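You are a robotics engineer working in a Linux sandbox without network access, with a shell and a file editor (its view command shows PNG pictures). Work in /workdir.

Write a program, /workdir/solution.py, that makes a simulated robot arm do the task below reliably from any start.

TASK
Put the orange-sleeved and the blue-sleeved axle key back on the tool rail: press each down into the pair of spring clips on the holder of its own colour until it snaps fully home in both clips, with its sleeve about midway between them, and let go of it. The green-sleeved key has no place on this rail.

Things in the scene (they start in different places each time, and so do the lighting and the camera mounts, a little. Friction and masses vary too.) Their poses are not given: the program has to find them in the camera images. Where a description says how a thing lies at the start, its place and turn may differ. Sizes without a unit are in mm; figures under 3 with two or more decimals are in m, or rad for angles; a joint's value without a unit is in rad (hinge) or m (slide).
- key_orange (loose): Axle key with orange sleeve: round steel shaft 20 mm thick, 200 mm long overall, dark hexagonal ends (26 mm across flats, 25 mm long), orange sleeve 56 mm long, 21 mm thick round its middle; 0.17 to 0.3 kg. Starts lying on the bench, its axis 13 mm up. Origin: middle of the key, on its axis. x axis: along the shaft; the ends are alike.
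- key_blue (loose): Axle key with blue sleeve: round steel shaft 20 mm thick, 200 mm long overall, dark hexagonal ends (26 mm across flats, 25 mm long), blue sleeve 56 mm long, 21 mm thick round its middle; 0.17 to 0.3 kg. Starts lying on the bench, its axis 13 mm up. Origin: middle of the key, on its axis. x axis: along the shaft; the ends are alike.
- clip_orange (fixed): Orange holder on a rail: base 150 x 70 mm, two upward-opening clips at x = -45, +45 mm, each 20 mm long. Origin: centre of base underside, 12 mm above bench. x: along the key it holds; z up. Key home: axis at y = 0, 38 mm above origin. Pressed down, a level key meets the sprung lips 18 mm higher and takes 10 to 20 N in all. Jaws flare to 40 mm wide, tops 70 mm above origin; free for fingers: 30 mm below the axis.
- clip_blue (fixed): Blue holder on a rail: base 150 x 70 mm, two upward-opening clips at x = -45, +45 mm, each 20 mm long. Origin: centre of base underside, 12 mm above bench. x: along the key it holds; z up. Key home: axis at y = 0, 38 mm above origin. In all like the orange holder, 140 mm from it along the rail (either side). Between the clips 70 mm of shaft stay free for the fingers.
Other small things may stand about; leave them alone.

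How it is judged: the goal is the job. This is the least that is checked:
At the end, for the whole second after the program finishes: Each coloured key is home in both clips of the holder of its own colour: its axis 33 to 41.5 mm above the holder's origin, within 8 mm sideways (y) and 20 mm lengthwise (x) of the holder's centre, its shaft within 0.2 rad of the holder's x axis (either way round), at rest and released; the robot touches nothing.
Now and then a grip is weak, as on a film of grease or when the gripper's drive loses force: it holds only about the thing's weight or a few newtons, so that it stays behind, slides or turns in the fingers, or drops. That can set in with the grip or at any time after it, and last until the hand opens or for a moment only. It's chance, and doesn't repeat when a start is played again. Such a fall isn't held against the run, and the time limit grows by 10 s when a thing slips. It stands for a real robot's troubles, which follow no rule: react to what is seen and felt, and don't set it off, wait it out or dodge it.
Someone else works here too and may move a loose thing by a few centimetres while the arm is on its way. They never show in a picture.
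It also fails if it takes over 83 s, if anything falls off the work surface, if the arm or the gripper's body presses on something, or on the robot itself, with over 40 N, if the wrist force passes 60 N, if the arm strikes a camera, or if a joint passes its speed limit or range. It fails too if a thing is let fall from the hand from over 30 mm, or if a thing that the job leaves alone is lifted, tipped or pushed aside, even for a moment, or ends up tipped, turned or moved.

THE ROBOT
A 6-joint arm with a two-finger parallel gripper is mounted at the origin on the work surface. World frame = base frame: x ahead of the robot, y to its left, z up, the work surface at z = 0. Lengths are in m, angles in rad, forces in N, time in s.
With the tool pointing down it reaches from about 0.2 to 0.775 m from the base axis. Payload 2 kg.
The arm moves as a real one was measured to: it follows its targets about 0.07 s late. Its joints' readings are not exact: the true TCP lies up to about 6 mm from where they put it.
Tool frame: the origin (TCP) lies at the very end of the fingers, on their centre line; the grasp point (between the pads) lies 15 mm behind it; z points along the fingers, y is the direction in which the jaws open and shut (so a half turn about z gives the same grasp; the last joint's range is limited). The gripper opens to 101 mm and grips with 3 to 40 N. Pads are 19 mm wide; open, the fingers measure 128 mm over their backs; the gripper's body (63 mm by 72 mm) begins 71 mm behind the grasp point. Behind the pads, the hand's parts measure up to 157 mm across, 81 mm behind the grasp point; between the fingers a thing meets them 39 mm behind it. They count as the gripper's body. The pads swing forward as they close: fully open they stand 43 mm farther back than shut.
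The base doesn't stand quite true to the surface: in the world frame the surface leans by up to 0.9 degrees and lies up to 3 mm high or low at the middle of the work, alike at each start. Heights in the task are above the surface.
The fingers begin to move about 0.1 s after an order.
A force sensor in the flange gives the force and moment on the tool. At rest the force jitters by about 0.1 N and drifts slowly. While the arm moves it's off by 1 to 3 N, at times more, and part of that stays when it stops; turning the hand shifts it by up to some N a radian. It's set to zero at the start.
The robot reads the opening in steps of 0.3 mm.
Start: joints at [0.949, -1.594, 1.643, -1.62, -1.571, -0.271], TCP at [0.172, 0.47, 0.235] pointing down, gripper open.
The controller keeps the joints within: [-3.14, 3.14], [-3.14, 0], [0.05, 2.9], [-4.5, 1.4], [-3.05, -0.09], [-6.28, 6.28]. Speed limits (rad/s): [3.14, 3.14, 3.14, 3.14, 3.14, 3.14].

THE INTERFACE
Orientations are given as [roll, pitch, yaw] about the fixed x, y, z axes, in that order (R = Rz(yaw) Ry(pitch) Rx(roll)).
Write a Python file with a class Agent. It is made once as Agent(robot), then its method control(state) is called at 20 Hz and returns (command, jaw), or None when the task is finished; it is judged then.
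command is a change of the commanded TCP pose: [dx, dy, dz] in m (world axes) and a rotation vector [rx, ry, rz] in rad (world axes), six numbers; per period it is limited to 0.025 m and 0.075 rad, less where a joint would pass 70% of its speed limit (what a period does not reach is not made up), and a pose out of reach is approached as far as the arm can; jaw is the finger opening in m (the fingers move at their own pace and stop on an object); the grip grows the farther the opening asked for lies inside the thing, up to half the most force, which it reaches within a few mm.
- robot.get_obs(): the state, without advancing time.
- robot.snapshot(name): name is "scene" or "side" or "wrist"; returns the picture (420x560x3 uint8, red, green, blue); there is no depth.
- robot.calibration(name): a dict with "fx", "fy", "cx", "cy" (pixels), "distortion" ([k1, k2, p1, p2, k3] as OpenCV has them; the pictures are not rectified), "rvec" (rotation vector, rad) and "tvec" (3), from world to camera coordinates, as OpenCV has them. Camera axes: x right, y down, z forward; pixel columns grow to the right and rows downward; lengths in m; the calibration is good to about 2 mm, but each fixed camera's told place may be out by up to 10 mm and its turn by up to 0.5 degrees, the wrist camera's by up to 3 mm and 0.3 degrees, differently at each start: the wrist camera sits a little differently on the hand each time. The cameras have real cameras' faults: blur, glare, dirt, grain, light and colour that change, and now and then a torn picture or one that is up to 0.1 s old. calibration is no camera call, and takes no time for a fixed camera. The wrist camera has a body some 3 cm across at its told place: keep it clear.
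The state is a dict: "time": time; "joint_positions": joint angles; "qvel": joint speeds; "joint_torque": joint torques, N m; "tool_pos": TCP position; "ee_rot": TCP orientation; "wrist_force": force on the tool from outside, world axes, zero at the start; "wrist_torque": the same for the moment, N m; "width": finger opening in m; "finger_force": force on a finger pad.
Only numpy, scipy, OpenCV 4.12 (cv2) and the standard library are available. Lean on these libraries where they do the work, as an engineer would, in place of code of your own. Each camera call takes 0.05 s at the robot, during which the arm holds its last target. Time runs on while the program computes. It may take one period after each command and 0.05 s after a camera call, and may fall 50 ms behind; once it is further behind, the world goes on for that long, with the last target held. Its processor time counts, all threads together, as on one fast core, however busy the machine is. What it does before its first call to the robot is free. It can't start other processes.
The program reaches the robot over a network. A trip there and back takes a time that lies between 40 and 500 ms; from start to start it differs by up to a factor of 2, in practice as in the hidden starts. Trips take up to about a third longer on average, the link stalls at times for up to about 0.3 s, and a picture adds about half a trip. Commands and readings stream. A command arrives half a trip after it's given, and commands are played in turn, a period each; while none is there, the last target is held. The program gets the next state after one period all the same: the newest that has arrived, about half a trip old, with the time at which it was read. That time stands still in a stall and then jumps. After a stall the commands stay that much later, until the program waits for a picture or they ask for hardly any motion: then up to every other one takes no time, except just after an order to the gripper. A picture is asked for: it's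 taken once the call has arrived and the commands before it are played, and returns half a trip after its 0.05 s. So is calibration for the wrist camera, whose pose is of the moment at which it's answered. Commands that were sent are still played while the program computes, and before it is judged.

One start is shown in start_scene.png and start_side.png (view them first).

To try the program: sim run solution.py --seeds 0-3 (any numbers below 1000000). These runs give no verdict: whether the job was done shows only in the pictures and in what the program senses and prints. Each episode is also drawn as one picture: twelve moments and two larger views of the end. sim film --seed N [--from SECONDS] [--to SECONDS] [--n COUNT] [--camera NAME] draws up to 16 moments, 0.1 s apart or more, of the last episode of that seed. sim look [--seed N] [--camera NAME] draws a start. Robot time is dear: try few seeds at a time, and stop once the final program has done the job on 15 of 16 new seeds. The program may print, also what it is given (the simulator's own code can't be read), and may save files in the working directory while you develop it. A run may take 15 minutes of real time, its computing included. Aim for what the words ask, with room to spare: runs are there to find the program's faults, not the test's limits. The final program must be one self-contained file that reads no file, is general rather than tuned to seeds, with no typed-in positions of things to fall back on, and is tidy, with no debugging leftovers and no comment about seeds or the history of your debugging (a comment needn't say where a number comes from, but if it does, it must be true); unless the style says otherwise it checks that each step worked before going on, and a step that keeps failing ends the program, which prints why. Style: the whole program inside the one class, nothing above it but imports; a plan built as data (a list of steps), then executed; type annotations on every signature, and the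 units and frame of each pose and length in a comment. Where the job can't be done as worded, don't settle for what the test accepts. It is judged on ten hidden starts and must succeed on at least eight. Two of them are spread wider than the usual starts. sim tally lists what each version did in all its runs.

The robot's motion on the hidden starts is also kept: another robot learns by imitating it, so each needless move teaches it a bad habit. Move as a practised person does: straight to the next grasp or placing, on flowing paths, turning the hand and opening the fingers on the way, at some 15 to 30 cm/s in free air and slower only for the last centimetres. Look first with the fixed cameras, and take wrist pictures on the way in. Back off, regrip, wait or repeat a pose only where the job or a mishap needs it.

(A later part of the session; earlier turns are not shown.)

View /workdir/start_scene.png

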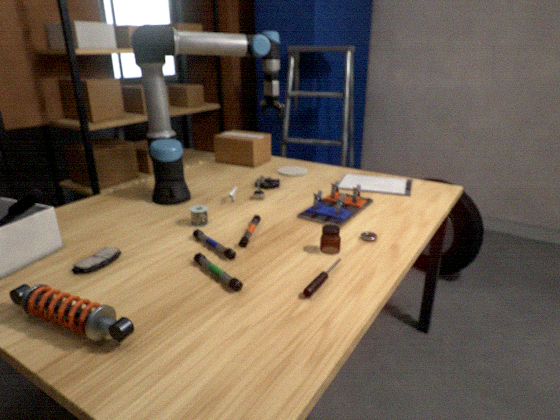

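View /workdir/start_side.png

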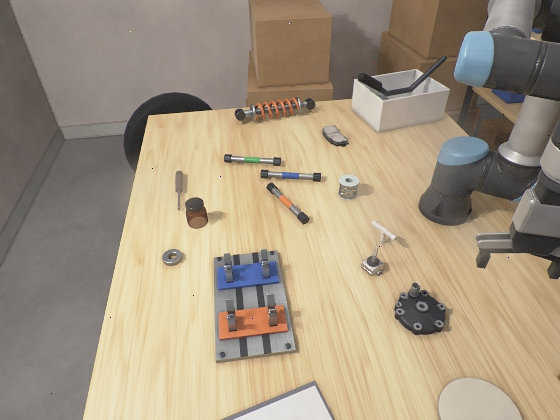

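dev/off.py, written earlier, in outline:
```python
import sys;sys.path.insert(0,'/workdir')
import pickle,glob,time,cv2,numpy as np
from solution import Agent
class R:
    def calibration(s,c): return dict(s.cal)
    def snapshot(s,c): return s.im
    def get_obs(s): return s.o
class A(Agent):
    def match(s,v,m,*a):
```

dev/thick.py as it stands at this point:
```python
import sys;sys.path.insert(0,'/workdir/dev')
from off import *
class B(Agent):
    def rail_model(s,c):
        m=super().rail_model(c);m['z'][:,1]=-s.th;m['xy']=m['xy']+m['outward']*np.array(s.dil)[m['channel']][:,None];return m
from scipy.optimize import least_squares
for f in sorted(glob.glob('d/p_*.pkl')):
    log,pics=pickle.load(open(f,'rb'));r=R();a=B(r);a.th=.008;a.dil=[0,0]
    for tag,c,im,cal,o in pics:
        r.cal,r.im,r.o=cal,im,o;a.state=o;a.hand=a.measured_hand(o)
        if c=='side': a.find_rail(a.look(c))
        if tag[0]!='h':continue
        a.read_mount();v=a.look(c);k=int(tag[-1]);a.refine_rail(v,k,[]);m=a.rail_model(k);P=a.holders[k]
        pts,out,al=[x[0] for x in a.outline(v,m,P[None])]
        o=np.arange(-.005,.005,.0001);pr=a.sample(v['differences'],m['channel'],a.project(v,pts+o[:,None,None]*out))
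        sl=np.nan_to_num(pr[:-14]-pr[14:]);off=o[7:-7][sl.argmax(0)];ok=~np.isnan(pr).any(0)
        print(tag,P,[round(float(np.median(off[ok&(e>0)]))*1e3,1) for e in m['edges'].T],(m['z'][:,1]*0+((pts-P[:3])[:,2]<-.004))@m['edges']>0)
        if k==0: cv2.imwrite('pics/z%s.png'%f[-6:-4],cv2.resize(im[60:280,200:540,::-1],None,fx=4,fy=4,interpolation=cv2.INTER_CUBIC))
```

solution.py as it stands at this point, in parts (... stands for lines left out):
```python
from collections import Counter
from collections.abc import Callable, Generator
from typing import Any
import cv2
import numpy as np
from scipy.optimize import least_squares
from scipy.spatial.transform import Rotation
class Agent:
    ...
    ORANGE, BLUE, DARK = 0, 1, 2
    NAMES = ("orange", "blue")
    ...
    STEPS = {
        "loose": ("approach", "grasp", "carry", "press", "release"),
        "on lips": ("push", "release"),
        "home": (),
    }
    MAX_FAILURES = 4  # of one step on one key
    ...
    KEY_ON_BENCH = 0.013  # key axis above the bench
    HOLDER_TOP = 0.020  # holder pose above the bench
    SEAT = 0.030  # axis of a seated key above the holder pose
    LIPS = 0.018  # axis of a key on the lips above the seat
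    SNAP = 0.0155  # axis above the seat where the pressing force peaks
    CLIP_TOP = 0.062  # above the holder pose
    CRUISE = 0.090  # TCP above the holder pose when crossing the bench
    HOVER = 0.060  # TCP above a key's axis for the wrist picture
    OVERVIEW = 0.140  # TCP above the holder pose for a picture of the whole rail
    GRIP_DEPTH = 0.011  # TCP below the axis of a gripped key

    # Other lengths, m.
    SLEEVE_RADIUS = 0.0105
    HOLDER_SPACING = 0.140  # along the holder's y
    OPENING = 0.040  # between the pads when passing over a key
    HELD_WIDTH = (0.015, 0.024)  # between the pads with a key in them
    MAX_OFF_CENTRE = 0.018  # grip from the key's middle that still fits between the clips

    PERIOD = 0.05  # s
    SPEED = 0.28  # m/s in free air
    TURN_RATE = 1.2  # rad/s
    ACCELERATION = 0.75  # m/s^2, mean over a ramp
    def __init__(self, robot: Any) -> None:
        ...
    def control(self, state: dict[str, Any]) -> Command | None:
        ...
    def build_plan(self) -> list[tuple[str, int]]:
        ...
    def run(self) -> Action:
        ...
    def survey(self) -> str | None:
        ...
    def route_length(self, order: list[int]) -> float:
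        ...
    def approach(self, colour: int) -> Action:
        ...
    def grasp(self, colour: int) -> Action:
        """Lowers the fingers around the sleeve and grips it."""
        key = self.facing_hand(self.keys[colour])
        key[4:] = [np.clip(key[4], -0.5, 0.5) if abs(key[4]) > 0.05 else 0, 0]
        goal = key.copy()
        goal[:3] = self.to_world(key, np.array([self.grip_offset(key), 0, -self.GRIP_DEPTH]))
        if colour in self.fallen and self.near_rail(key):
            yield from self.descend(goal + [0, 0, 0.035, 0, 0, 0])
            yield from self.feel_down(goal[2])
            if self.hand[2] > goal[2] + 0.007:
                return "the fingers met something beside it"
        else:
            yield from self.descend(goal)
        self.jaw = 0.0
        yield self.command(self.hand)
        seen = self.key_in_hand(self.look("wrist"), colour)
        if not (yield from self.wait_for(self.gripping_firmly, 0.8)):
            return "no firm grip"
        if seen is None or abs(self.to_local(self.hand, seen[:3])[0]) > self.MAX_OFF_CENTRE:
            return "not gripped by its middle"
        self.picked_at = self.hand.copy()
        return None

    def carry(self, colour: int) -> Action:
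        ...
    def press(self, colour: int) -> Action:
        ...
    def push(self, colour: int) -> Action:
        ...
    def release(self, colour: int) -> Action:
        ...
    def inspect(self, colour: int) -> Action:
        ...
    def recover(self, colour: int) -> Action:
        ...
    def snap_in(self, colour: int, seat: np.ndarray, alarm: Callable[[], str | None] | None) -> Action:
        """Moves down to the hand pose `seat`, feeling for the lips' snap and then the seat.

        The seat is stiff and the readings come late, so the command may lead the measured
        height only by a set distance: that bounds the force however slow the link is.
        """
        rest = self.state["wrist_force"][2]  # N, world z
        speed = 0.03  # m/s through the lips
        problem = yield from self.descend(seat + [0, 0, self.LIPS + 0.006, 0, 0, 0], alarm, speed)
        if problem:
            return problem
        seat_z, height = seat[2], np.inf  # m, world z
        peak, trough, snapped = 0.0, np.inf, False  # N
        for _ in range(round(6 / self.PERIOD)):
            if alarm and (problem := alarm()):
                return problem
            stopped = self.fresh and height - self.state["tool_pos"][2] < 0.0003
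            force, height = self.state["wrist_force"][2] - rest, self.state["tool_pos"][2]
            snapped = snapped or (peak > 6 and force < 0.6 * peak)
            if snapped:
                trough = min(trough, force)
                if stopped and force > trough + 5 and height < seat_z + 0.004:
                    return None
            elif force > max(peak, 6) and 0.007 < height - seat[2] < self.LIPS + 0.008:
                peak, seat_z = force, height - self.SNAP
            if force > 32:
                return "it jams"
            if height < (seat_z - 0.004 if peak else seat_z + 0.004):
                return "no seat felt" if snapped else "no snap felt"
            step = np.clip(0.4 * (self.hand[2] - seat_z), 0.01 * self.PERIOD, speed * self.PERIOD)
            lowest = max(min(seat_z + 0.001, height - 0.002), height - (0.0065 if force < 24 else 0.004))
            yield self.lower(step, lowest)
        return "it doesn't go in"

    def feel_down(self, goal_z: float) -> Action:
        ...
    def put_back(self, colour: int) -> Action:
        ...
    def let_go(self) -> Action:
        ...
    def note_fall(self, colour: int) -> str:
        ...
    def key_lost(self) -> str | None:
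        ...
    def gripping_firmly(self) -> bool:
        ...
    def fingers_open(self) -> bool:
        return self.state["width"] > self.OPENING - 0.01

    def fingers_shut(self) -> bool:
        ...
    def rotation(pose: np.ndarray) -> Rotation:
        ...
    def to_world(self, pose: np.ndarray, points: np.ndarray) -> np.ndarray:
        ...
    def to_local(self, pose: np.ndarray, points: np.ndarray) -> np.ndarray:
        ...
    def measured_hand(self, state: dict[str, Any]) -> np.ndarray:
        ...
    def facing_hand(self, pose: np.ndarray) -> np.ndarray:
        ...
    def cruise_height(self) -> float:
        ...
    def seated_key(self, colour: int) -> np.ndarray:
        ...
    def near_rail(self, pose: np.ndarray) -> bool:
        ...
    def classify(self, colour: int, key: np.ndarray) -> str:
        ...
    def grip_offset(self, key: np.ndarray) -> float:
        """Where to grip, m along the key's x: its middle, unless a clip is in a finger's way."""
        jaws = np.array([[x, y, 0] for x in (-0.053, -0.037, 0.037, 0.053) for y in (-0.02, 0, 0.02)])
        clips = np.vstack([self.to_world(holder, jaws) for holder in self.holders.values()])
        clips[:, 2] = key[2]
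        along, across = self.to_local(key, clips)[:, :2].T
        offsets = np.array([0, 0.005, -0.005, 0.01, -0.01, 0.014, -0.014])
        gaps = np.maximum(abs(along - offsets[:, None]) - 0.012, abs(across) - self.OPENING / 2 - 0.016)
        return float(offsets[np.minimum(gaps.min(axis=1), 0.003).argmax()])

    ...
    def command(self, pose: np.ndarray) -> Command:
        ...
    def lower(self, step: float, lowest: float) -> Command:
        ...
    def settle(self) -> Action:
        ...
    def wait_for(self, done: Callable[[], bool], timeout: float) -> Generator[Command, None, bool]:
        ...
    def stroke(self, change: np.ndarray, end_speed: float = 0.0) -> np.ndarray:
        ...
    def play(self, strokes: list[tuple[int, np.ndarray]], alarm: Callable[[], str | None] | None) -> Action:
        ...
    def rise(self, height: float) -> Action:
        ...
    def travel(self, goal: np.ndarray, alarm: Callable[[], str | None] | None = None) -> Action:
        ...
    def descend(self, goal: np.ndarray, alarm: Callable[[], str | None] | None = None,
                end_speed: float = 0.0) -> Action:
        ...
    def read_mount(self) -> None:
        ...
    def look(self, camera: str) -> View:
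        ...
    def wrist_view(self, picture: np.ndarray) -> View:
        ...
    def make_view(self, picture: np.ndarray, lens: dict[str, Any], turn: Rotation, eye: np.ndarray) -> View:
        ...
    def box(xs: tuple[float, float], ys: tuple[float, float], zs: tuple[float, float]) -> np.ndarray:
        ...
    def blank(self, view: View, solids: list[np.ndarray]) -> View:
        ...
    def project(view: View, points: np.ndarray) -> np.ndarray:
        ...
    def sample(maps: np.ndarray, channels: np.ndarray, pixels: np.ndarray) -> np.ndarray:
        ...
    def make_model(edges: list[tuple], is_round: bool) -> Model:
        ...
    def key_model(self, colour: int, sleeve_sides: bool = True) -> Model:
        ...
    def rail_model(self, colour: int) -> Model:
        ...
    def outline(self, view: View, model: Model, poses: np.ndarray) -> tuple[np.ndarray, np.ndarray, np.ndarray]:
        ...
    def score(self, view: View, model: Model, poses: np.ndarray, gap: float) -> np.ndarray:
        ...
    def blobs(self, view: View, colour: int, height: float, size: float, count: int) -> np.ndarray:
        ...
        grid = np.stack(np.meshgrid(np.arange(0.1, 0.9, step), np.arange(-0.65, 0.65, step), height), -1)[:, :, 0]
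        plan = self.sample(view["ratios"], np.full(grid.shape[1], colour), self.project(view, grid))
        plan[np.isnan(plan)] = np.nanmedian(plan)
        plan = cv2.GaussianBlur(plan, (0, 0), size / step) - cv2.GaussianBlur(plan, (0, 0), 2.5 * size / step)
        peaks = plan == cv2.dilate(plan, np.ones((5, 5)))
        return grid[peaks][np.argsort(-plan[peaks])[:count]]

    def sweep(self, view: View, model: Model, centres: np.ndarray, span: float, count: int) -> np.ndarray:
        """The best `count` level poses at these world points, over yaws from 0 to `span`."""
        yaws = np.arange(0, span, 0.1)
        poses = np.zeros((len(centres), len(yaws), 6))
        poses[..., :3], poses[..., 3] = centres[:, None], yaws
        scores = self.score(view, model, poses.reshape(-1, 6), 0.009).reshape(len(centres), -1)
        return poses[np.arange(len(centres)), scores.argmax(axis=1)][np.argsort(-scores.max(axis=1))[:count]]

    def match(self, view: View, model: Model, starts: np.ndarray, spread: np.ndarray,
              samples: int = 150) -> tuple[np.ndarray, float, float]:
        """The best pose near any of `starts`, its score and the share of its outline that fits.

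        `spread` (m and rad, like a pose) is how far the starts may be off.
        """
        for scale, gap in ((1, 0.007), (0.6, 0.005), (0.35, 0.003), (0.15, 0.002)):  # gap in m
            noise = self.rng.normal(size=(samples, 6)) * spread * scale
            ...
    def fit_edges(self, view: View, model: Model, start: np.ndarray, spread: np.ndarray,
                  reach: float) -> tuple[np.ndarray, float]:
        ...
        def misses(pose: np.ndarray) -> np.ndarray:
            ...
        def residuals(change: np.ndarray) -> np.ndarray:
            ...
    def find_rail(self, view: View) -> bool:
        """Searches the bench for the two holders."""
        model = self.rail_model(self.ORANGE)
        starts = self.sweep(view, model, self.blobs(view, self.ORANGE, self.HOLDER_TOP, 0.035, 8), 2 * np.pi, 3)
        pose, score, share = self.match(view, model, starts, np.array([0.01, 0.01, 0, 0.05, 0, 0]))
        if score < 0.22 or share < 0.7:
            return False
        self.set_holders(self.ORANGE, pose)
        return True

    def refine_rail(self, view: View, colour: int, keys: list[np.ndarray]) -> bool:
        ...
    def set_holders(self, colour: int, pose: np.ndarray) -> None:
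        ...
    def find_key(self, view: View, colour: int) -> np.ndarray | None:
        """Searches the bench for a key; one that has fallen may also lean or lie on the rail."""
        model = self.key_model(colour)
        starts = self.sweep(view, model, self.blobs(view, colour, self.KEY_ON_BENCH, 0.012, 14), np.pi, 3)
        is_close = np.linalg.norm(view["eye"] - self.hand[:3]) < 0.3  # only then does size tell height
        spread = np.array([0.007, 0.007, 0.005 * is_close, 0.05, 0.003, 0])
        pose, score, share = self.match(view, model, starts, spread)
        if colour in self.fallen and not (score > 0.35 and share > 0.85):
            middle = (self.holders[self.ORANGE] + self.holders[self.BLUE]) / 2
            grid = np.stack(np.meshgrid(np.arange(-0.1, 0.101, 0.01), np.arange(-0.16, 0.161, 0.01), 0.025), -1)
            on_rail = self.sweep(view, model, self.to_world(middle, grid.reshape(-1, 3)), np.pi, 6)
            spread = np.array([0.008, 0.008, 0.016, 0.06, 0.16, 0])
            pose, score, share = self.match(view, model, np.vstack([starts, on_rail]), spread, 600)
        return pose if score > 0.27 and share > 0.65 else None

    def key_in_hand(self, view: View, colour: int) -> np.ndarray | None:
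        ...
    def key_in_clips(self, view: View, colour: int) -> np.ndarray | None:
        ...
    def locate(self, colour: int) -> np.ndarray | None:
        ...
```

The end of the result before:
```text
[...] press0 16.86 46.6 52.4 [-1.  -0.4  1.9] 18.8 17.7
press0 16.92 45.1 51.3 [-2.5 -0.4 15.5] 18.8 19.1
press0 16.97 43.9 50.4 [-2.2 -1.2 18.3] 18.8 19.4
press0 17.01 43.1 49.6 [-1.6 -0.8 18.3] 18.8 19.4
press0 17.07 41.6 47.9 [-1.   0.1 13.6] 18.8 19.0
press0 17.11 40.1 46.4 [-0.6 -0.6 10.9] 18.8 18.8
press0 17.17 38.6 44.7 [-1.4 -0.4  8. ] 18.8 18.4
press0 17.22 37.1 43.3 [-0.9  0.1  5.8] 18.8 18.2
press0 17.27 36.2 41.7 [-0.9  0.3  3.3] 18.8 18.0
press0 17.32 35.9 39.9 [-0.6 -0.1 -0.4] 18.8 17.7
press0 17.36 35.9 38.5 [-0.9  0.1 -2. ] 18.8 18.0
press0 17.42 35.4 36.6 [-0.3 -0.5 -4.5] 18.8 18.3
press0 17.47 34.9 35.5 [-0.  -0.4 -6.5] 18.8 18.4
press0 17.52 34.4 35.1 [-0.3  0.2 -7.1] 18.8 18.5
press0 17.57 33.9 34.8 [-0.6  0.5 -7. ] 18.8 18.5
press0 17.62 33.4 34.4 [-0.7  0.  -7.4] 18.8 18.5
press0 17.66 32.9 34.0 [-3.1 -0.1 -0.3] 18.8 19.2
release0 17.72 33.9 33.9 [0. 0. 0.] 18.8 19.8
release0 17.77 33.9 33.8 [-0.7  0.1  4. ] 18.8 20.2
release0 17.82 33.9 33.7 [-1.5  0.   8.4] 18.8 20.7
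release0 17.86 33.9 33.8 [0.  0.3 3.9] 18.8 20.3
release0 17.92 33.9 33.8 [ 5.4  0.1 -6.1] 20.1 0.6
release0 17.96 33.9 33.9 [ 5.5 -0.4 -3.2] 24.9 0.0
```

```bash
cd /workdir; cat > dev/a.py <<'E'
import pickle,glob,numpy as np,cv2
np.set_printoptions(precision=4,suppress=True,linewidth=200)
def ld(a): return pickle.load(open(glob.glob('d/r_*%s*'%a)[0],'rb'))
for a,t,k in(('329183',10.1,[.6618,-.293]),('328593',2.9,[.556,-.308]),('422361',2.3,[.577,.056]),('454313',3.0,[.63,-.179])):
    d=ld(a);s=min(d['L'],key=lambda l:abs(l[0]['time']-t));print(a,s[0]['tool_pos'],s[3],np.linalg.norm(s[0]['tool_pos'][:2]-k),np.linalg.norm(s[0]['tool_pos']-[*k,.005]),[round(p['o']['time'],2) for p in d['P']])
for a in('429431','423919'):
    d=ld(a);last=None
    for st,h,j,step in d['L']:
        if step!=last: f0=st['wrist_force'];last=step
        f=st['wrist_force']-f0
        if abs(f[2])>9 and step[:4]!='pres' or f[2]>20: print(a,step,round(st['time'],2),h[2].round(4),st['tool_pos'][2].round(4),f.round(1),st['width'])
d=ld('423919');cv2.imwrite('pics/t.png',np.hstack([d['P'][i]['im'] for i in(1,4,5)])[...,::-1])
E
python3 dev/a.py
```

View /workdir/pics/t.png

View /workdir/pics/film_31_6.png

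```text
329183 [ 0.5802 -0.1362  0.105 ] approach0 0.17672608934009387 0.20303334678132365 [0.29, 3.4, 4.24, 6.51, 10.95, 11.69, 12.54, 16.13, 19.18, 19.37]
328593 [ 0.4586 -0.082   0.1291] approach1 0.24609842817401992 0.2756207927780282 [0.17, 3.65, 4.52, 6.72, 11.35, 12.25, 15.48, 18.55, 18.74]
422361 [0.4626 0.1474 0.143 ] approach0 0.14642431308895063 0.201209820952199 [0.17, 3.29, 4.22, 6.22, 10.92, 12.05, 15.45, 18.44, 18.62]
454313 [ 0.5761 -0.0394  0.1303] approach0 0.1496754836277271 0.19520812651963265 [0.17, 3.76, 4.59, 5.42, 7.72, 12.56, 13.4, 14.28, 17.88, 21.02, 21.2]
429431 grasp0 4.76 -0.0111 -0.0102 [ 1.7  2.5 20.2] 0.026158
429431 carry0 5.02 0.0076 -0.0089 [  8.8  -3.6 -28.4] 0.018821
429431 carry0 5.06 0.0182 -0.0081 [  4.2  -1.3 -32.8] 0.018821
429431 carry0 5.12 0.0304 -0.004 [  4.5  -1.5 -33.1] 0.018821
429431 carry0 5.17 0.0431 0.0028 [  4.9  -2.6 -32.6] 0.018821
429431 carry0 5.2 0.0558 0.0087 [  4.3  -2.1 -32.4] 0.018821
429431 carry0 5.27 0.0685 0.0233 [  4.3  -2.1 -32.6] 0.018821
429431 carry0 5.32 0.0807 0.0357 [  4.6  -2.3 -31.9] 0.018821
429431 carry0 5.37 0.0913 0.0485 [  4.1  -2.3 -32.1] 0.018821
429431 carry0 5.41 0.0997 0.0592 [  4.8  -2.2 -32.3] 0.018821
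429431 carry0 5.46 0.1054 0.0717 [  4.4  -3.  -32.9] 0.018821
429431 carry0 5.52 0.1086 0.0852 [  3.6  -4.  -30.6] 0.018821
429431 carry0 5.57 0.1099 0.0949 [  4.7  -4.9 -31. ] 0.018821
429431 carry0 5.61 0.11 0.1011 [  4.4  -3.7 -31.5] 0.018821
429431 carry0 5.67 0.11 0.1067 [  3.7  -4.4 -30.9] 0.018821
429431 carry0 5.72 0.11 0.1091 [  3.6  -2.3 -29.8] 0.018821
429431 carry0 5.77 0.11 0.1099 [  3.3  -3.  -30.4] 0.018821
429431 carry0 5.82 0.11 0.11 [  3.5  -3.8 -28.8] 0.018821
429431 carry0 5.86 0.11 0.1099 [  3.4  -3.6 -30.1] 0.018821
429431 carry0 5.92 0.11 0.1099 [  2.3  -4.1 -30.3] 0.018821
429431 carry0 5.96 0.11 0.1099 [  3.1  -4.2 -30.1] 0.018821
429431 carry0 6.01 0.11 0.1099 [  2.8  -4.8 -31.9] 0.018821
429431 carry0 6.06 0.11 0.1098 [  4.   -5.4 -31.2] 0.018821
429431 carry0 6.12 0.11 0.1098 [  3.5  -4.  -32.8] 0.018821
429431 carry0 6.16 0.11 0.1098 [  3.6  -4.8 -31.4] 0.018821
429431 carry0 6.22 0.11 0.1099 [  2.5  -5.3 -31.4] 0.018821
429431 carry0 6.26 0.11 0.1098 [  2.6  -4.8 -32.1] 0.018821
429431 carry0 6.32 0.11 0.1098 [  1.7  -4.5 -31.9] 0.018821
429431 carry0 6.37 0.11 0.1098 [  3.5  -5.4 -32.3] 0.018821
429431 carry0 6.41 0.11 0.1098 [  3.4  -6.2 -31.3] 0.018821
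429431 carry0 6.46 0.11 0.1098 [  3.8  -6.2 -32.1] 0.018821
429431 carry0 6.52 0.11 0.1098 [  3.5  -6.7 -31.9] 0.018821
429431 carry0 6.55 0.11 0.1098 [  2.9  -6.7 -32.1] 0.018821
429431 carry0 6.62 0.11 0.1098 [  3.8  -5.8 -32.2] 0.018821
429431 carry0 6.67 0.11 0.1098 [  5.1  -5.6 -30.5] 0.018821
429431 carry0 6.72 0.11 0.1099 [  2.5  -6.4 -30.1] 0.018821
429431 carry0 6.77 0.11 0.1098 [  1.8  -6.5 -31.5] 0.018821
429431 carry0 6.82 0.11 0.1098 [  3.1  -5.6 -31.6] 0.018821
429431 carry0 6.86 0.11 0.1098 [  3.6  -4.7 -32.4] 0.018821
429431 carry0 6.92 0.11 0.1099 [  3.7  -5.7 -31.9] 0.018821
429431 carry0 6.97 0.11 0.1098 [  3.9  -5.5 -31.9] 0.018821
429431 carry0 7.02 0.11 0.1098 [  3.5  -6.7 -32.1] 0.018821
429431 release0 9.22 0.0311 0.0308 [-5.9 -1.8 12.9] 0.018821
429431 carry1 13.9 0.0005 -0.0101 [  3.8  -2.7 -12.4] 0.018821
429431 carry1 13.94 0.0094 -0.0097 [  3.4  -2.6 -13.8] 0.018821
429431 carry1 14.0 0.0207 -0.0071 [  3.7  -2.  -13.4] 0.018821
429431 carry1 14.05 0.0336 -0.0022 [  3.6  -2.8 -15.4] 0.018821
429431 carry1 14.08 0.0472 0.0026 [  2.7  -1.8 -14.2] 0.018821
429431 carry1 14.15 0.0607 0.0143 [  2.7  -1.9 -14.3] 0.018821
429431 carry1 14.2 0.0736 0.026 [  3.7  -1.6 -14.1] 0.018821
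429431 carry1 14.24 0.0849 0.0369 [  4.6  -1.6 -14.6] 0.018821
429431 carry1 14.29 0.0938 0.0505 [  4.1  -2.5 -13.9] 0.018821
429431 carry1 14.34 0.0999 0.064 [  3.   -3.2 -13.4] 0.018821
429431 carry1 14.4 0.1033 0.0784 [  4.   -4.4 -11.2] 0.018821
429431 carry1 14.45 0.1046 0.0887 [  3.6  -3.7 -11.4] 0.018821
429431 carry1 14.5 0.1048 0.0963 [  3.2  -4.4 -11.1] 0.018821
429431 carry1 14.55 0.1048 0.1013 [  3.   -4.4 -11. ] 0.018821
429431 carry1 14.6 0.1048 0.1038 [  3.8  -3.9 -12. ] 0.018821
429431 carry1 14.65 0.1048 0.1047 [  4.   -2.3 -12.1] 0.018821
429431 carry1 14.7 0.1048 0.1047 [  3.5  -2.5 -12.4] 0.018821
429431 carry1 14.75 0.1048 0.1047 [  3.8  -2.  -12.5] 0.018821
429431 carry1 14.79 0.1048 0.1046 [  3.5  -3.2 -13.2] 0.018821
429431 carry1 14.85 0.1048 0.1046 [  3.4  -3.1 -11.8] 0.018821
429431 carry1 14.9 0.1048 0.1046 [  3.1  -3.8 -14. ] 0.018821
429431 carry1 14.95 0.1048 0.1046 [  3.5  -2.3 -12.6] 0.018821
429431 carry1 15.0 0.1048 0.1046 [  4.5  -1.9 -12.9] 0.018821
429431 carry1 15.03 0.1048 0.1046 [  3.6  -0.9 -12.4] 0.018821
429431 carry1 15.1 0.1048 0.1046 [  3.3  -1.7 -13.4] 0.018821
429431 carry1 15.14 0.1048 0.1046 [  3.6  -2.  -13.4] 0.018821
429431 carry1 15.19 0.1048 0.1046 [  1.4  -2.5 -12.2] 0.018821
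429431 carry1 15.24 0.1048 0.1046 [  2.5  -2.5 -12.4] 0.018821
429431 carry1 15.26 0.1048 0.1046 [  2.5  -1.9 -13.3] 0.018821
429431 carry1 15.26 0.1048 0.1046 [  2.5  -1.9 -13.3] 0.018821
429431 carry1 15.4 0.1048 0.1048 [  3.5  -0.  -13.2] 0.018821
429431 carry1 15.45 0.1048 0.1048 [  3.4  -7.4 -12.7] 0.018821
429431 carry1 15.48 0.1048 0.1046 [  3.   -6.7 -12.9] 0.018821
429431 carry1 15.54 0.1048 0.1045 [  2.5  -3.  -13.7] 0.018821
429431 carry1 15.6 0.1048 0.1046 [  3.   -2.1 -13.6] 0.018821
429431 carry1 15.64 0.1048 0.1046 [  3.5  -3.1 -13.2] 0.018821
429431 carry1 15.69 0.1048 0.1046 [  3.9  -3.4 -13.8] 0.018821
429431 carry1 15.74 0.1048 0.1046 [  3.   -2.5 -13.2] 0.018821
429431 carry1 15.8 0.1048 0.1046 [  3.7  -3.1 -13.8] 0.018821
429431 carry1 15.84 0.1048 0.1046 [  3.9  -3.4 -13.4] 0.018821
429431 carry1 15.89 0.1048 0.1046 [  2.7  -3.3 -13. ] 0.018821
429431 carry1 15.93 0.1048 0.1046 [  2.2  -2.5 -12.8] 0.018821
429431 carry1 16.0 0.1048 0.1046 [  3.   -3.7 -12.5] 0.018821
429431 carry1 16.04 0.1048 0.1046 [  3.2  -2.4 -13.1] 0.018821
429431 carry1 16.1 0.1048 0.1046 [  3.5  -2.7 -11.9] 0.018821
429431 carry1 16.15 0.1048 0.1046 [  3.6  -3.9 -12.1] 0.018821
429431 carry1 16.2 0.1048 0.1046 [  3.6  -2.5 -13.3] 0.018821
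429431 carry1 16.24 0.1048 0.1046 [  4.2  -3.6 -14.2] 0.018821
429431 carry1 16.3 0.1048 0.1046 [  3.9  -3.1 -12.3] 0.018821
429431 carry1 16.35 0.1048 0.1046 [  3.1  -2.8 -11.8] 0.018821
429431 carry1 16.4 0.1048 0.1046 [  3.5  -3.6 -12.7] 0.018821
429431 carry1 16.45 0.1048 0.1046 [  4.4  -2.6 -12.5] 0.018821
429431 carry1 16.5 0.1048 0.1046 [  3.9  -2.5 -12.6] 0.018821
429431 carry1 16.54 0.1048 0.1046 [  4.3  -2.4 -13.3] 0.018821
429431 carry1 16.59 0.1048 0.1046 [  3.9  -1.8 -14. ] 0.018821
429431 carry1 16.65 0.1048 0.1046 [  2.1  -2.1 -12.3] 0.018821
429431 carry1 16.7 0.1048 0.1046 [  3.4  -2.8 -13. ] 0.018821
429431 carry1 16.74 0.1048 0.1046 [  3.6  -2.8 -11.8] 0.018821
429431 carry1 16.78 0.1048 0.1046 [  2.3  -2.1 -12.3] 0.018821
429431 carry1 16.84 0.1048 0.1046 [  3.1  -2.3 -12.4] 0.018821
429431 carry1 16.88 0.1048 0.1046 [  4.   -2.8 -13.5] 0.018821
429431 carry1 16.94 0.1048 0.1046 [  3.3  -1.9 -12.4] 0.018821
429431 carry1 16.99 0.1048 0.1046 [  4.6  -2.  -11.4] 0.018821
429431 carry1 17.04 0.1048 0.1046 [  3.7  -2.3 -12.1] 0.018821
429431 carry1 17.09 0.1048 0.1046 [  4.1  -1.8 -11.5] 0.018821
429431 carry1 17.15 0.1048 0.1046 [  4.7  -1.9 -12.4] 0.018821
429431 carry1 17.19 0.1048 0.1045 [  4.3  -1.1 -13.5] 0.018821
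429431 carry1 17.25 0.1048 0.1045 [  4.2  -0.5 -12.1] 0.018821
429431 carry1 17.29 0.1048 0.1045 [  3.3  -1.3 -11.9] 0.018821
429431 press1 18.59 0.042 0.0485 [-0.9 -2.5 20.5] 0.018821
429431 release1 19.3 0.0327 0.0325 [-3.5 -1.7  9.8] 0.018821
423919 grasp0 4.87 -0.0053 -0.0053 [-0.7 -0.6  9.4] 0.019459
423919 press0 8.28 0.0439 0.0503 [-2.3 -1.6 20.7] 0.018821
423919 press0 8.32 0.0428 0.0493 [-1.2 -1.4 20.4] 0.018821
423919 release0 9.18 0.0338 0.0335 [-5.5  0.  15.8] 0.018821
423919 release0 9.28 0.0338 0.034 [ 10.2  -0.6 -21.4] 0.020097
423919 release0 9.32 0.0338 0.0339 [  9.9   2.6 -17.9] 0.025839
423919 grasp1 12.54 -0.0016 -0.0015 [-5.4 -3.8  9.6] 0.019459
423919 press1 16.05 0.0443 0.0508 [-0.7 -2.1 20. ] 0.018821
423919 release1 16.75 0.0354 0.0351 [-6.4 -1.7 16.4] 0.018821
423919 release1 16.85 0.0354 0.0353 [ 4.9  1.  -9.4] 0.020097
```

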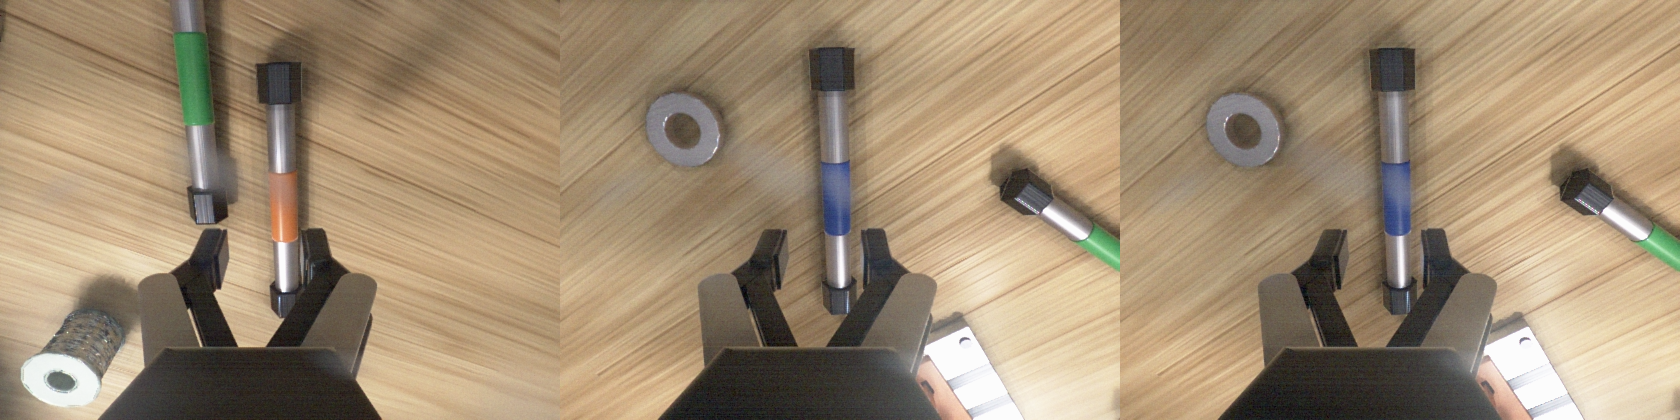

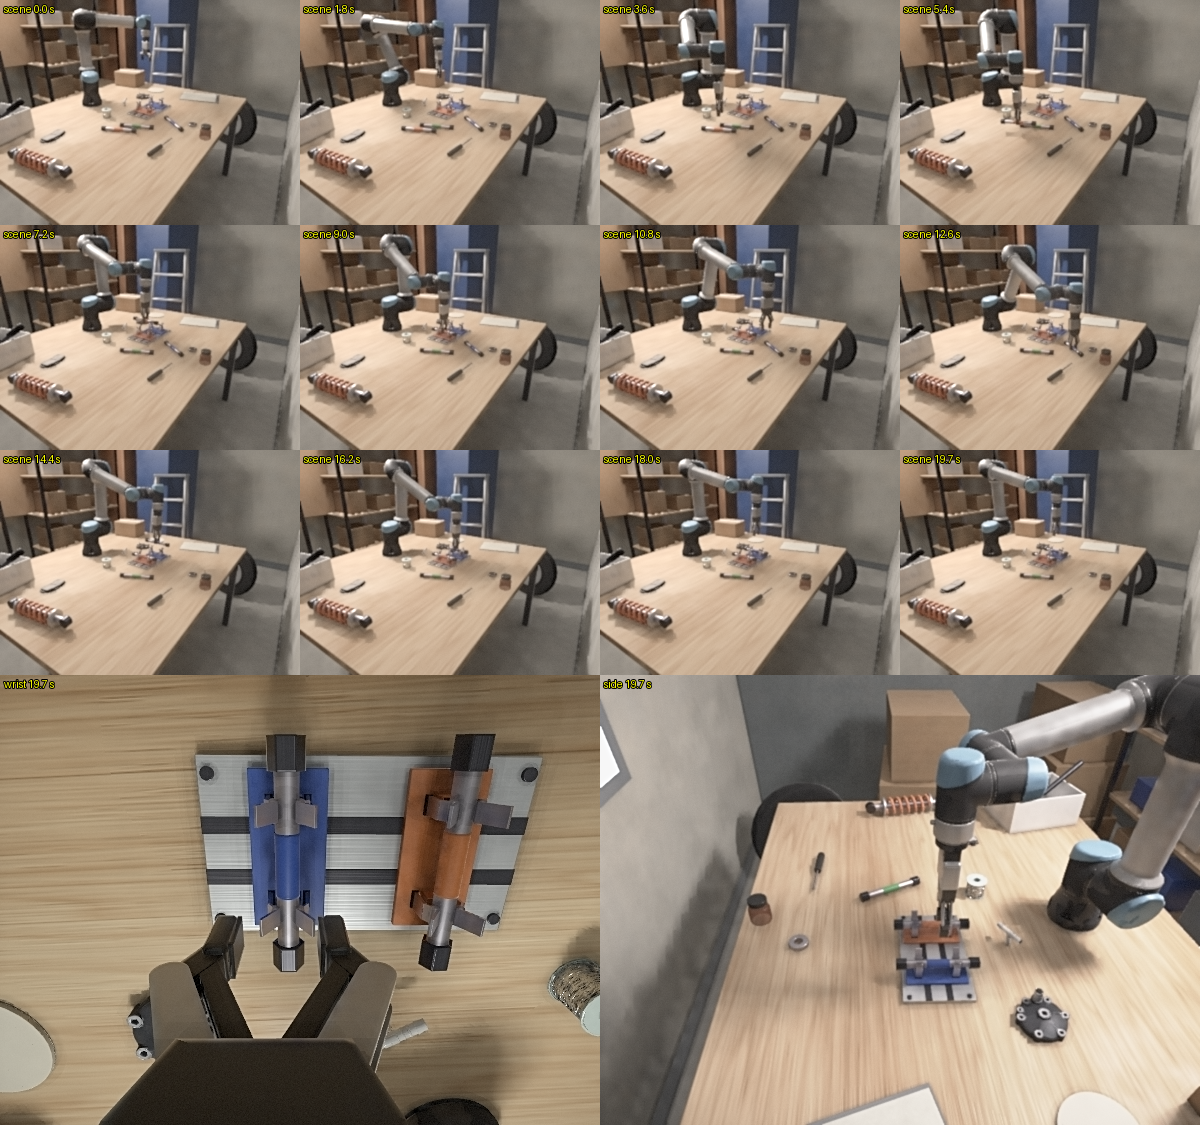

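```bash
cd /workdir; python3 - <<'E'
s=open('solution.py').read()
s=s.replace("GRIP_DEPTH = 0.011","GRIP_DEPTH = 0.009")
s=s.replace("min(seat_z + 0.001, height - 0.002)","min(seat_z + 0.001, height - 0.0016)")
s=s.replace("""    OPENING = 0.040  # between the pads when passing over a key
""","""    OPENING = 0.046  # between the pads while the wrist camera looks through them
    NARROW = 0.034  # between the pads going down around a key, to miss its neighbours
""")
s=s.replace("""        goal = key.copy()
""","""        self.jaw = self.NARROW
        goal = key.copy()
""")
s=s.replace("abs(across) - self.OPENING / 2 - 0.016","abs(across) - self.NARROW / 2 - 0.016")
s=s.replace("""> self.OPENING - 0.01""","""> self.NARROW - 0.004""")
s=s.replace('''span: float, count: int) -> np.ndarray:
        """The best `count` level poses at these world points, over yaws from 0 to `span`."""
        yaws = np.arange(0, span, 0.1)
        poses = np.zeros((len(centres), len(yaws), 6))
        poses[..., :3], poses[..., 3] = centres[:, None], yaws
''','''span: float,
              shifts: tuple[float, ...], count: int) -> np.ndarray:
        """The best `count` level poses at these world points, at most one for each.

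        Yaws from 0 to `span` are tried, each with `shifts` m along the thing's x.
        """
        yaws, along = (grid.ravel() for grid in np.meshgrid(np.arange(0, span, 0.1), shifts))
        moves = np.zeros((len(yaws), 6))
        moves[:, 0], moves[:, 1], moves[:, 3] = along * np.cos(yaws), along * np.sin(yaws), yaws
        poses = np.pad(centres, ((0, 0), (0, 3)))[:, None] + moves
''')
s=s.replace('''        starts = self.sweep(view, model, self.blobs(view, self.ORANGE, self.HOLDER_TOP, 0.035, 8), 2 * np.pi, 3)
''','''        spots = self.blobs(view, self.ORANGE, self.HOLDER_TOP, 0.035, 6)
        starts = self.sweep(view, model, spots, 2 * np.pi, (-0.03, -0.015, 0, 0.015, 0.03), 3)
''')
s=s.replace('''        starts = self.sweep(view, model, self.blobs(view, colour, self.KEY_ON_BENCH, 0.012, 14), np.pi, 3)
''','''        spots = self.blobs(view, colour, self.KEY_ON_BENCH, 0.012, 14)
        starts = self.sweep(view, model, spots, np.pi, (-0.02, -0.01, 0, 0.01, 0.02), 3)
''')
s=s.replace("grid.reshape(-1, 3)), np.pi, 6)","grid.reshape(-1, 3)), np.pi, (0,), 6)")
open('solution.py','w').write(s)
E
cat > dev/tri.py <<'E'
import sys;sys.path.insert(0,'/workdir/dev')
from off import *
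T=[]
for f in glob.glob('d/r_*.pkl'):
    d=pickle.load(open(f,'rb'))
    if f[-10:-4] in('329183','328593','422361','454313'): bad=0
    else: bad=None
    for i,step,m,r,_,_ in d['M']:
        if step[:5]=='grasp' and int(step[-1])!=bad: T.append((int(step[-1]),r[0]))
        if step=='carry0' and not m['round']: T.append((2,r[0]))
E=[]
for f in sorted(glob.glob('d/g_*.pkl')):
    d=pickle.load(open(f,'rb'));r=R();a=Agent(r);res={};t=time.time()
    for c in('side','scene'):
        r.cal,r.im=d['cal_'+c],d[c];v=a.look(c);a.holders={}
        res[c]=[a.find_key(v,0),a.find_key(v,1),a.holders[0] if a.find_rail(v) else None],v['eye']
    print([x is not None for c in res for x in res[c][0]],round(time.time()-t,2))
    for k in range(3):
        p,q=res['side'][0][k],res['scene'][0][k]
        if q is None: continue
        for kk,t in T:
            if kk==k and np.linalg.norm((t-p)[:2])<.055 and abs((t[3]-p[3]-.02+np.pi/2)%np.pi-np.pi/2)<.015:
                A_=np.diag([0,0,1/.008**2]);b=A_@p[:3]
                for x,e in((p,res['side'][1]),(q,res['scene'][1])):
                    u=x[:3]-e;u/=np.linalg.norm(u);W=(np.eye(3)-np.outer(u,u))/.007**2;A_=A_+W;b=b+W@e
                z=np.linalg.solve(A_,b);print('   ',k,(p-t)[:3]*1e3,(q-t)[:3]*1e3,(z-t[:3])*1e3);E.append([np.linalg.norm((y[:2]-t[:2])) for y in(p,q,z)])
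print(np.mean(E,0),np.max(E,0))
d=pickle.load(open(glob.glob('d/r_*423919*')[0],'rb'));P=d['P'][4];r=R();a=A(r);a.mount=d['mount'];a.hand=P['hand'];a.state=P['o']
for i in range(3):a.find_key(a.wrist_view(P['im']),1)
E
python3 dev/tri.py
```

```text
[True, True, True, True, True, True] 0.25
[True, True, True, True, True, False] 0.23
[True, True, True, True, True, True] 0.25
    1 [ 0.8259 -1.5548  7.4449] [ 14.5716 -20.0996   7.4448] [ 2.6287 -7.8745  3.168 ]
    2 [2.5768 0.826  4.0518] [  9.2673 -16.4186   4.0518] [ 2.6144 -3.4048  0.7666]
[True, True, True, True, True, True] 0.24
    1 [10.6553 17.7971  7.0285] [-2.6632  6.3161  7.0285] [4.1266 8.7088 5.1968]
    2 [10.5605 12.772   5.829 ] [-9.3449 12.8035  5.8292] [2.7002 7.298  5.6655]
[True, True, True, True, True, True] 0.23
    0 [1.6215 6.1127 7.7506] [-11.9227   9.5398   7.7506] [-3.1385  4.1409  8.8858]
    1 [ 2.4732 13.1267 11.1287] [-9.4692  4.0007 11.1287] [-2.7382  4.2302  9.9469]
    2 [0.452  1.4487 5.9757] [-18.8246  18.5621   5.9759] [-4.4956  1.2694  9.0626]
[True, True, True, True, True, True] 0.24
    0 [ 2.9189 10.7023 10.8618] [  4.8509 -14.6198  10.8618] [-0.0595 -1.9607  5.7389]
    2 [2.8687 2.944  5.2141] [ 2.9446 -9.2764  5.2142] [ 0.8646 -1.0022  2.9452]
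[True, True, True, True, True, True] 0.24
    1 [2.7786 6.434  2.6734] [-1.1896 10.6094  2.6734] [1.5769 7.3147 3.6366]
    2 [ 3.382  10.7819  3.0601] [0.142  4.8098 3.0602] [1.0279 7.1443 1.9018]
[True, True, True, True, True, True] 0.23
    0 [ 6.7778 12.4392  8.1293] [-0.4041  5.6872  8.1293] [3.4449 6.2755 7.1255]
    1 [6.4622 9.904  6.9307] [-0.9085 10.2565  6.9307] [3.9551 7.5858 7.0908]
    2 [2.6104 8.4685 4.0478] [-3.5227 20.2691  4.0479] [ 1.6062 10.605   6.2301]
[True, True, True, True, True, True] 0.24
    1 [ -3.396  -11.5076   8.8961] [ 31.4479 -26.8792   8.896 ] [ 4.6076 -9.4627  4.1499]
    2 [-1.5973 -9.7414  5.5995] [ 35.8889 -42.7305   5.5995] [  5.9753 -10.1672  -0.5056]
[True, True, True, True, True, True] 0.25
    1 [15.0625 43.7983 10.9506] [ 3.4735 -5.3731 10.9506] [4.2331 6.3555 2.0724]
    2 [ 4.9618 19.1495  2.8588] [-10.3372  15.2712   2.8591] [-1.689  14.0388  2.534 ]
[True, True, True, True, True, True] 0.24
    0 [ 2.0229 34.0758 12.1853] [11.0077  5.9287 12.1853] [ 1.0861 17.7066  5.8397]
    1 [ 1.6355 29.2735 11.5769] [ 8.2126 13.052  11.5769] [ 1.6172 22.3815  8.0019]
    2 [-1.4536 20.7522  6.596 ] [ 1.8354 23.8967  6.5962] [ 0.3357 22.5354  7.1156]
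[True, True, True, True, True, True] 0.24
[True, True, True, True, True, True] 0.24
[True, True, True, True, True, True] 0.25
[True, True, True, True, True, True] 0.24
[True, True, True, True, True, True] 0.24
[True, True, True, True, True, True] 0.24
[True, True, True, True, True, True] 0.25
[0.0145 0.0176 0.0093] [0.0463 0.0558 0.0225]
    match [ 0.6825  0.0046  0.01    2.5801 -0.0038 -0.    ] 0.54 1.0 0.021
    match [ 0.6825  0.0046  0.0101  2.5798 -0.001  -0.    ] 0.53 1.0 0.02
    match [ 0.6825  0.0046  0.01    2.5797 -0.0024 -0.    ] 0.53 1.0 0.02
```

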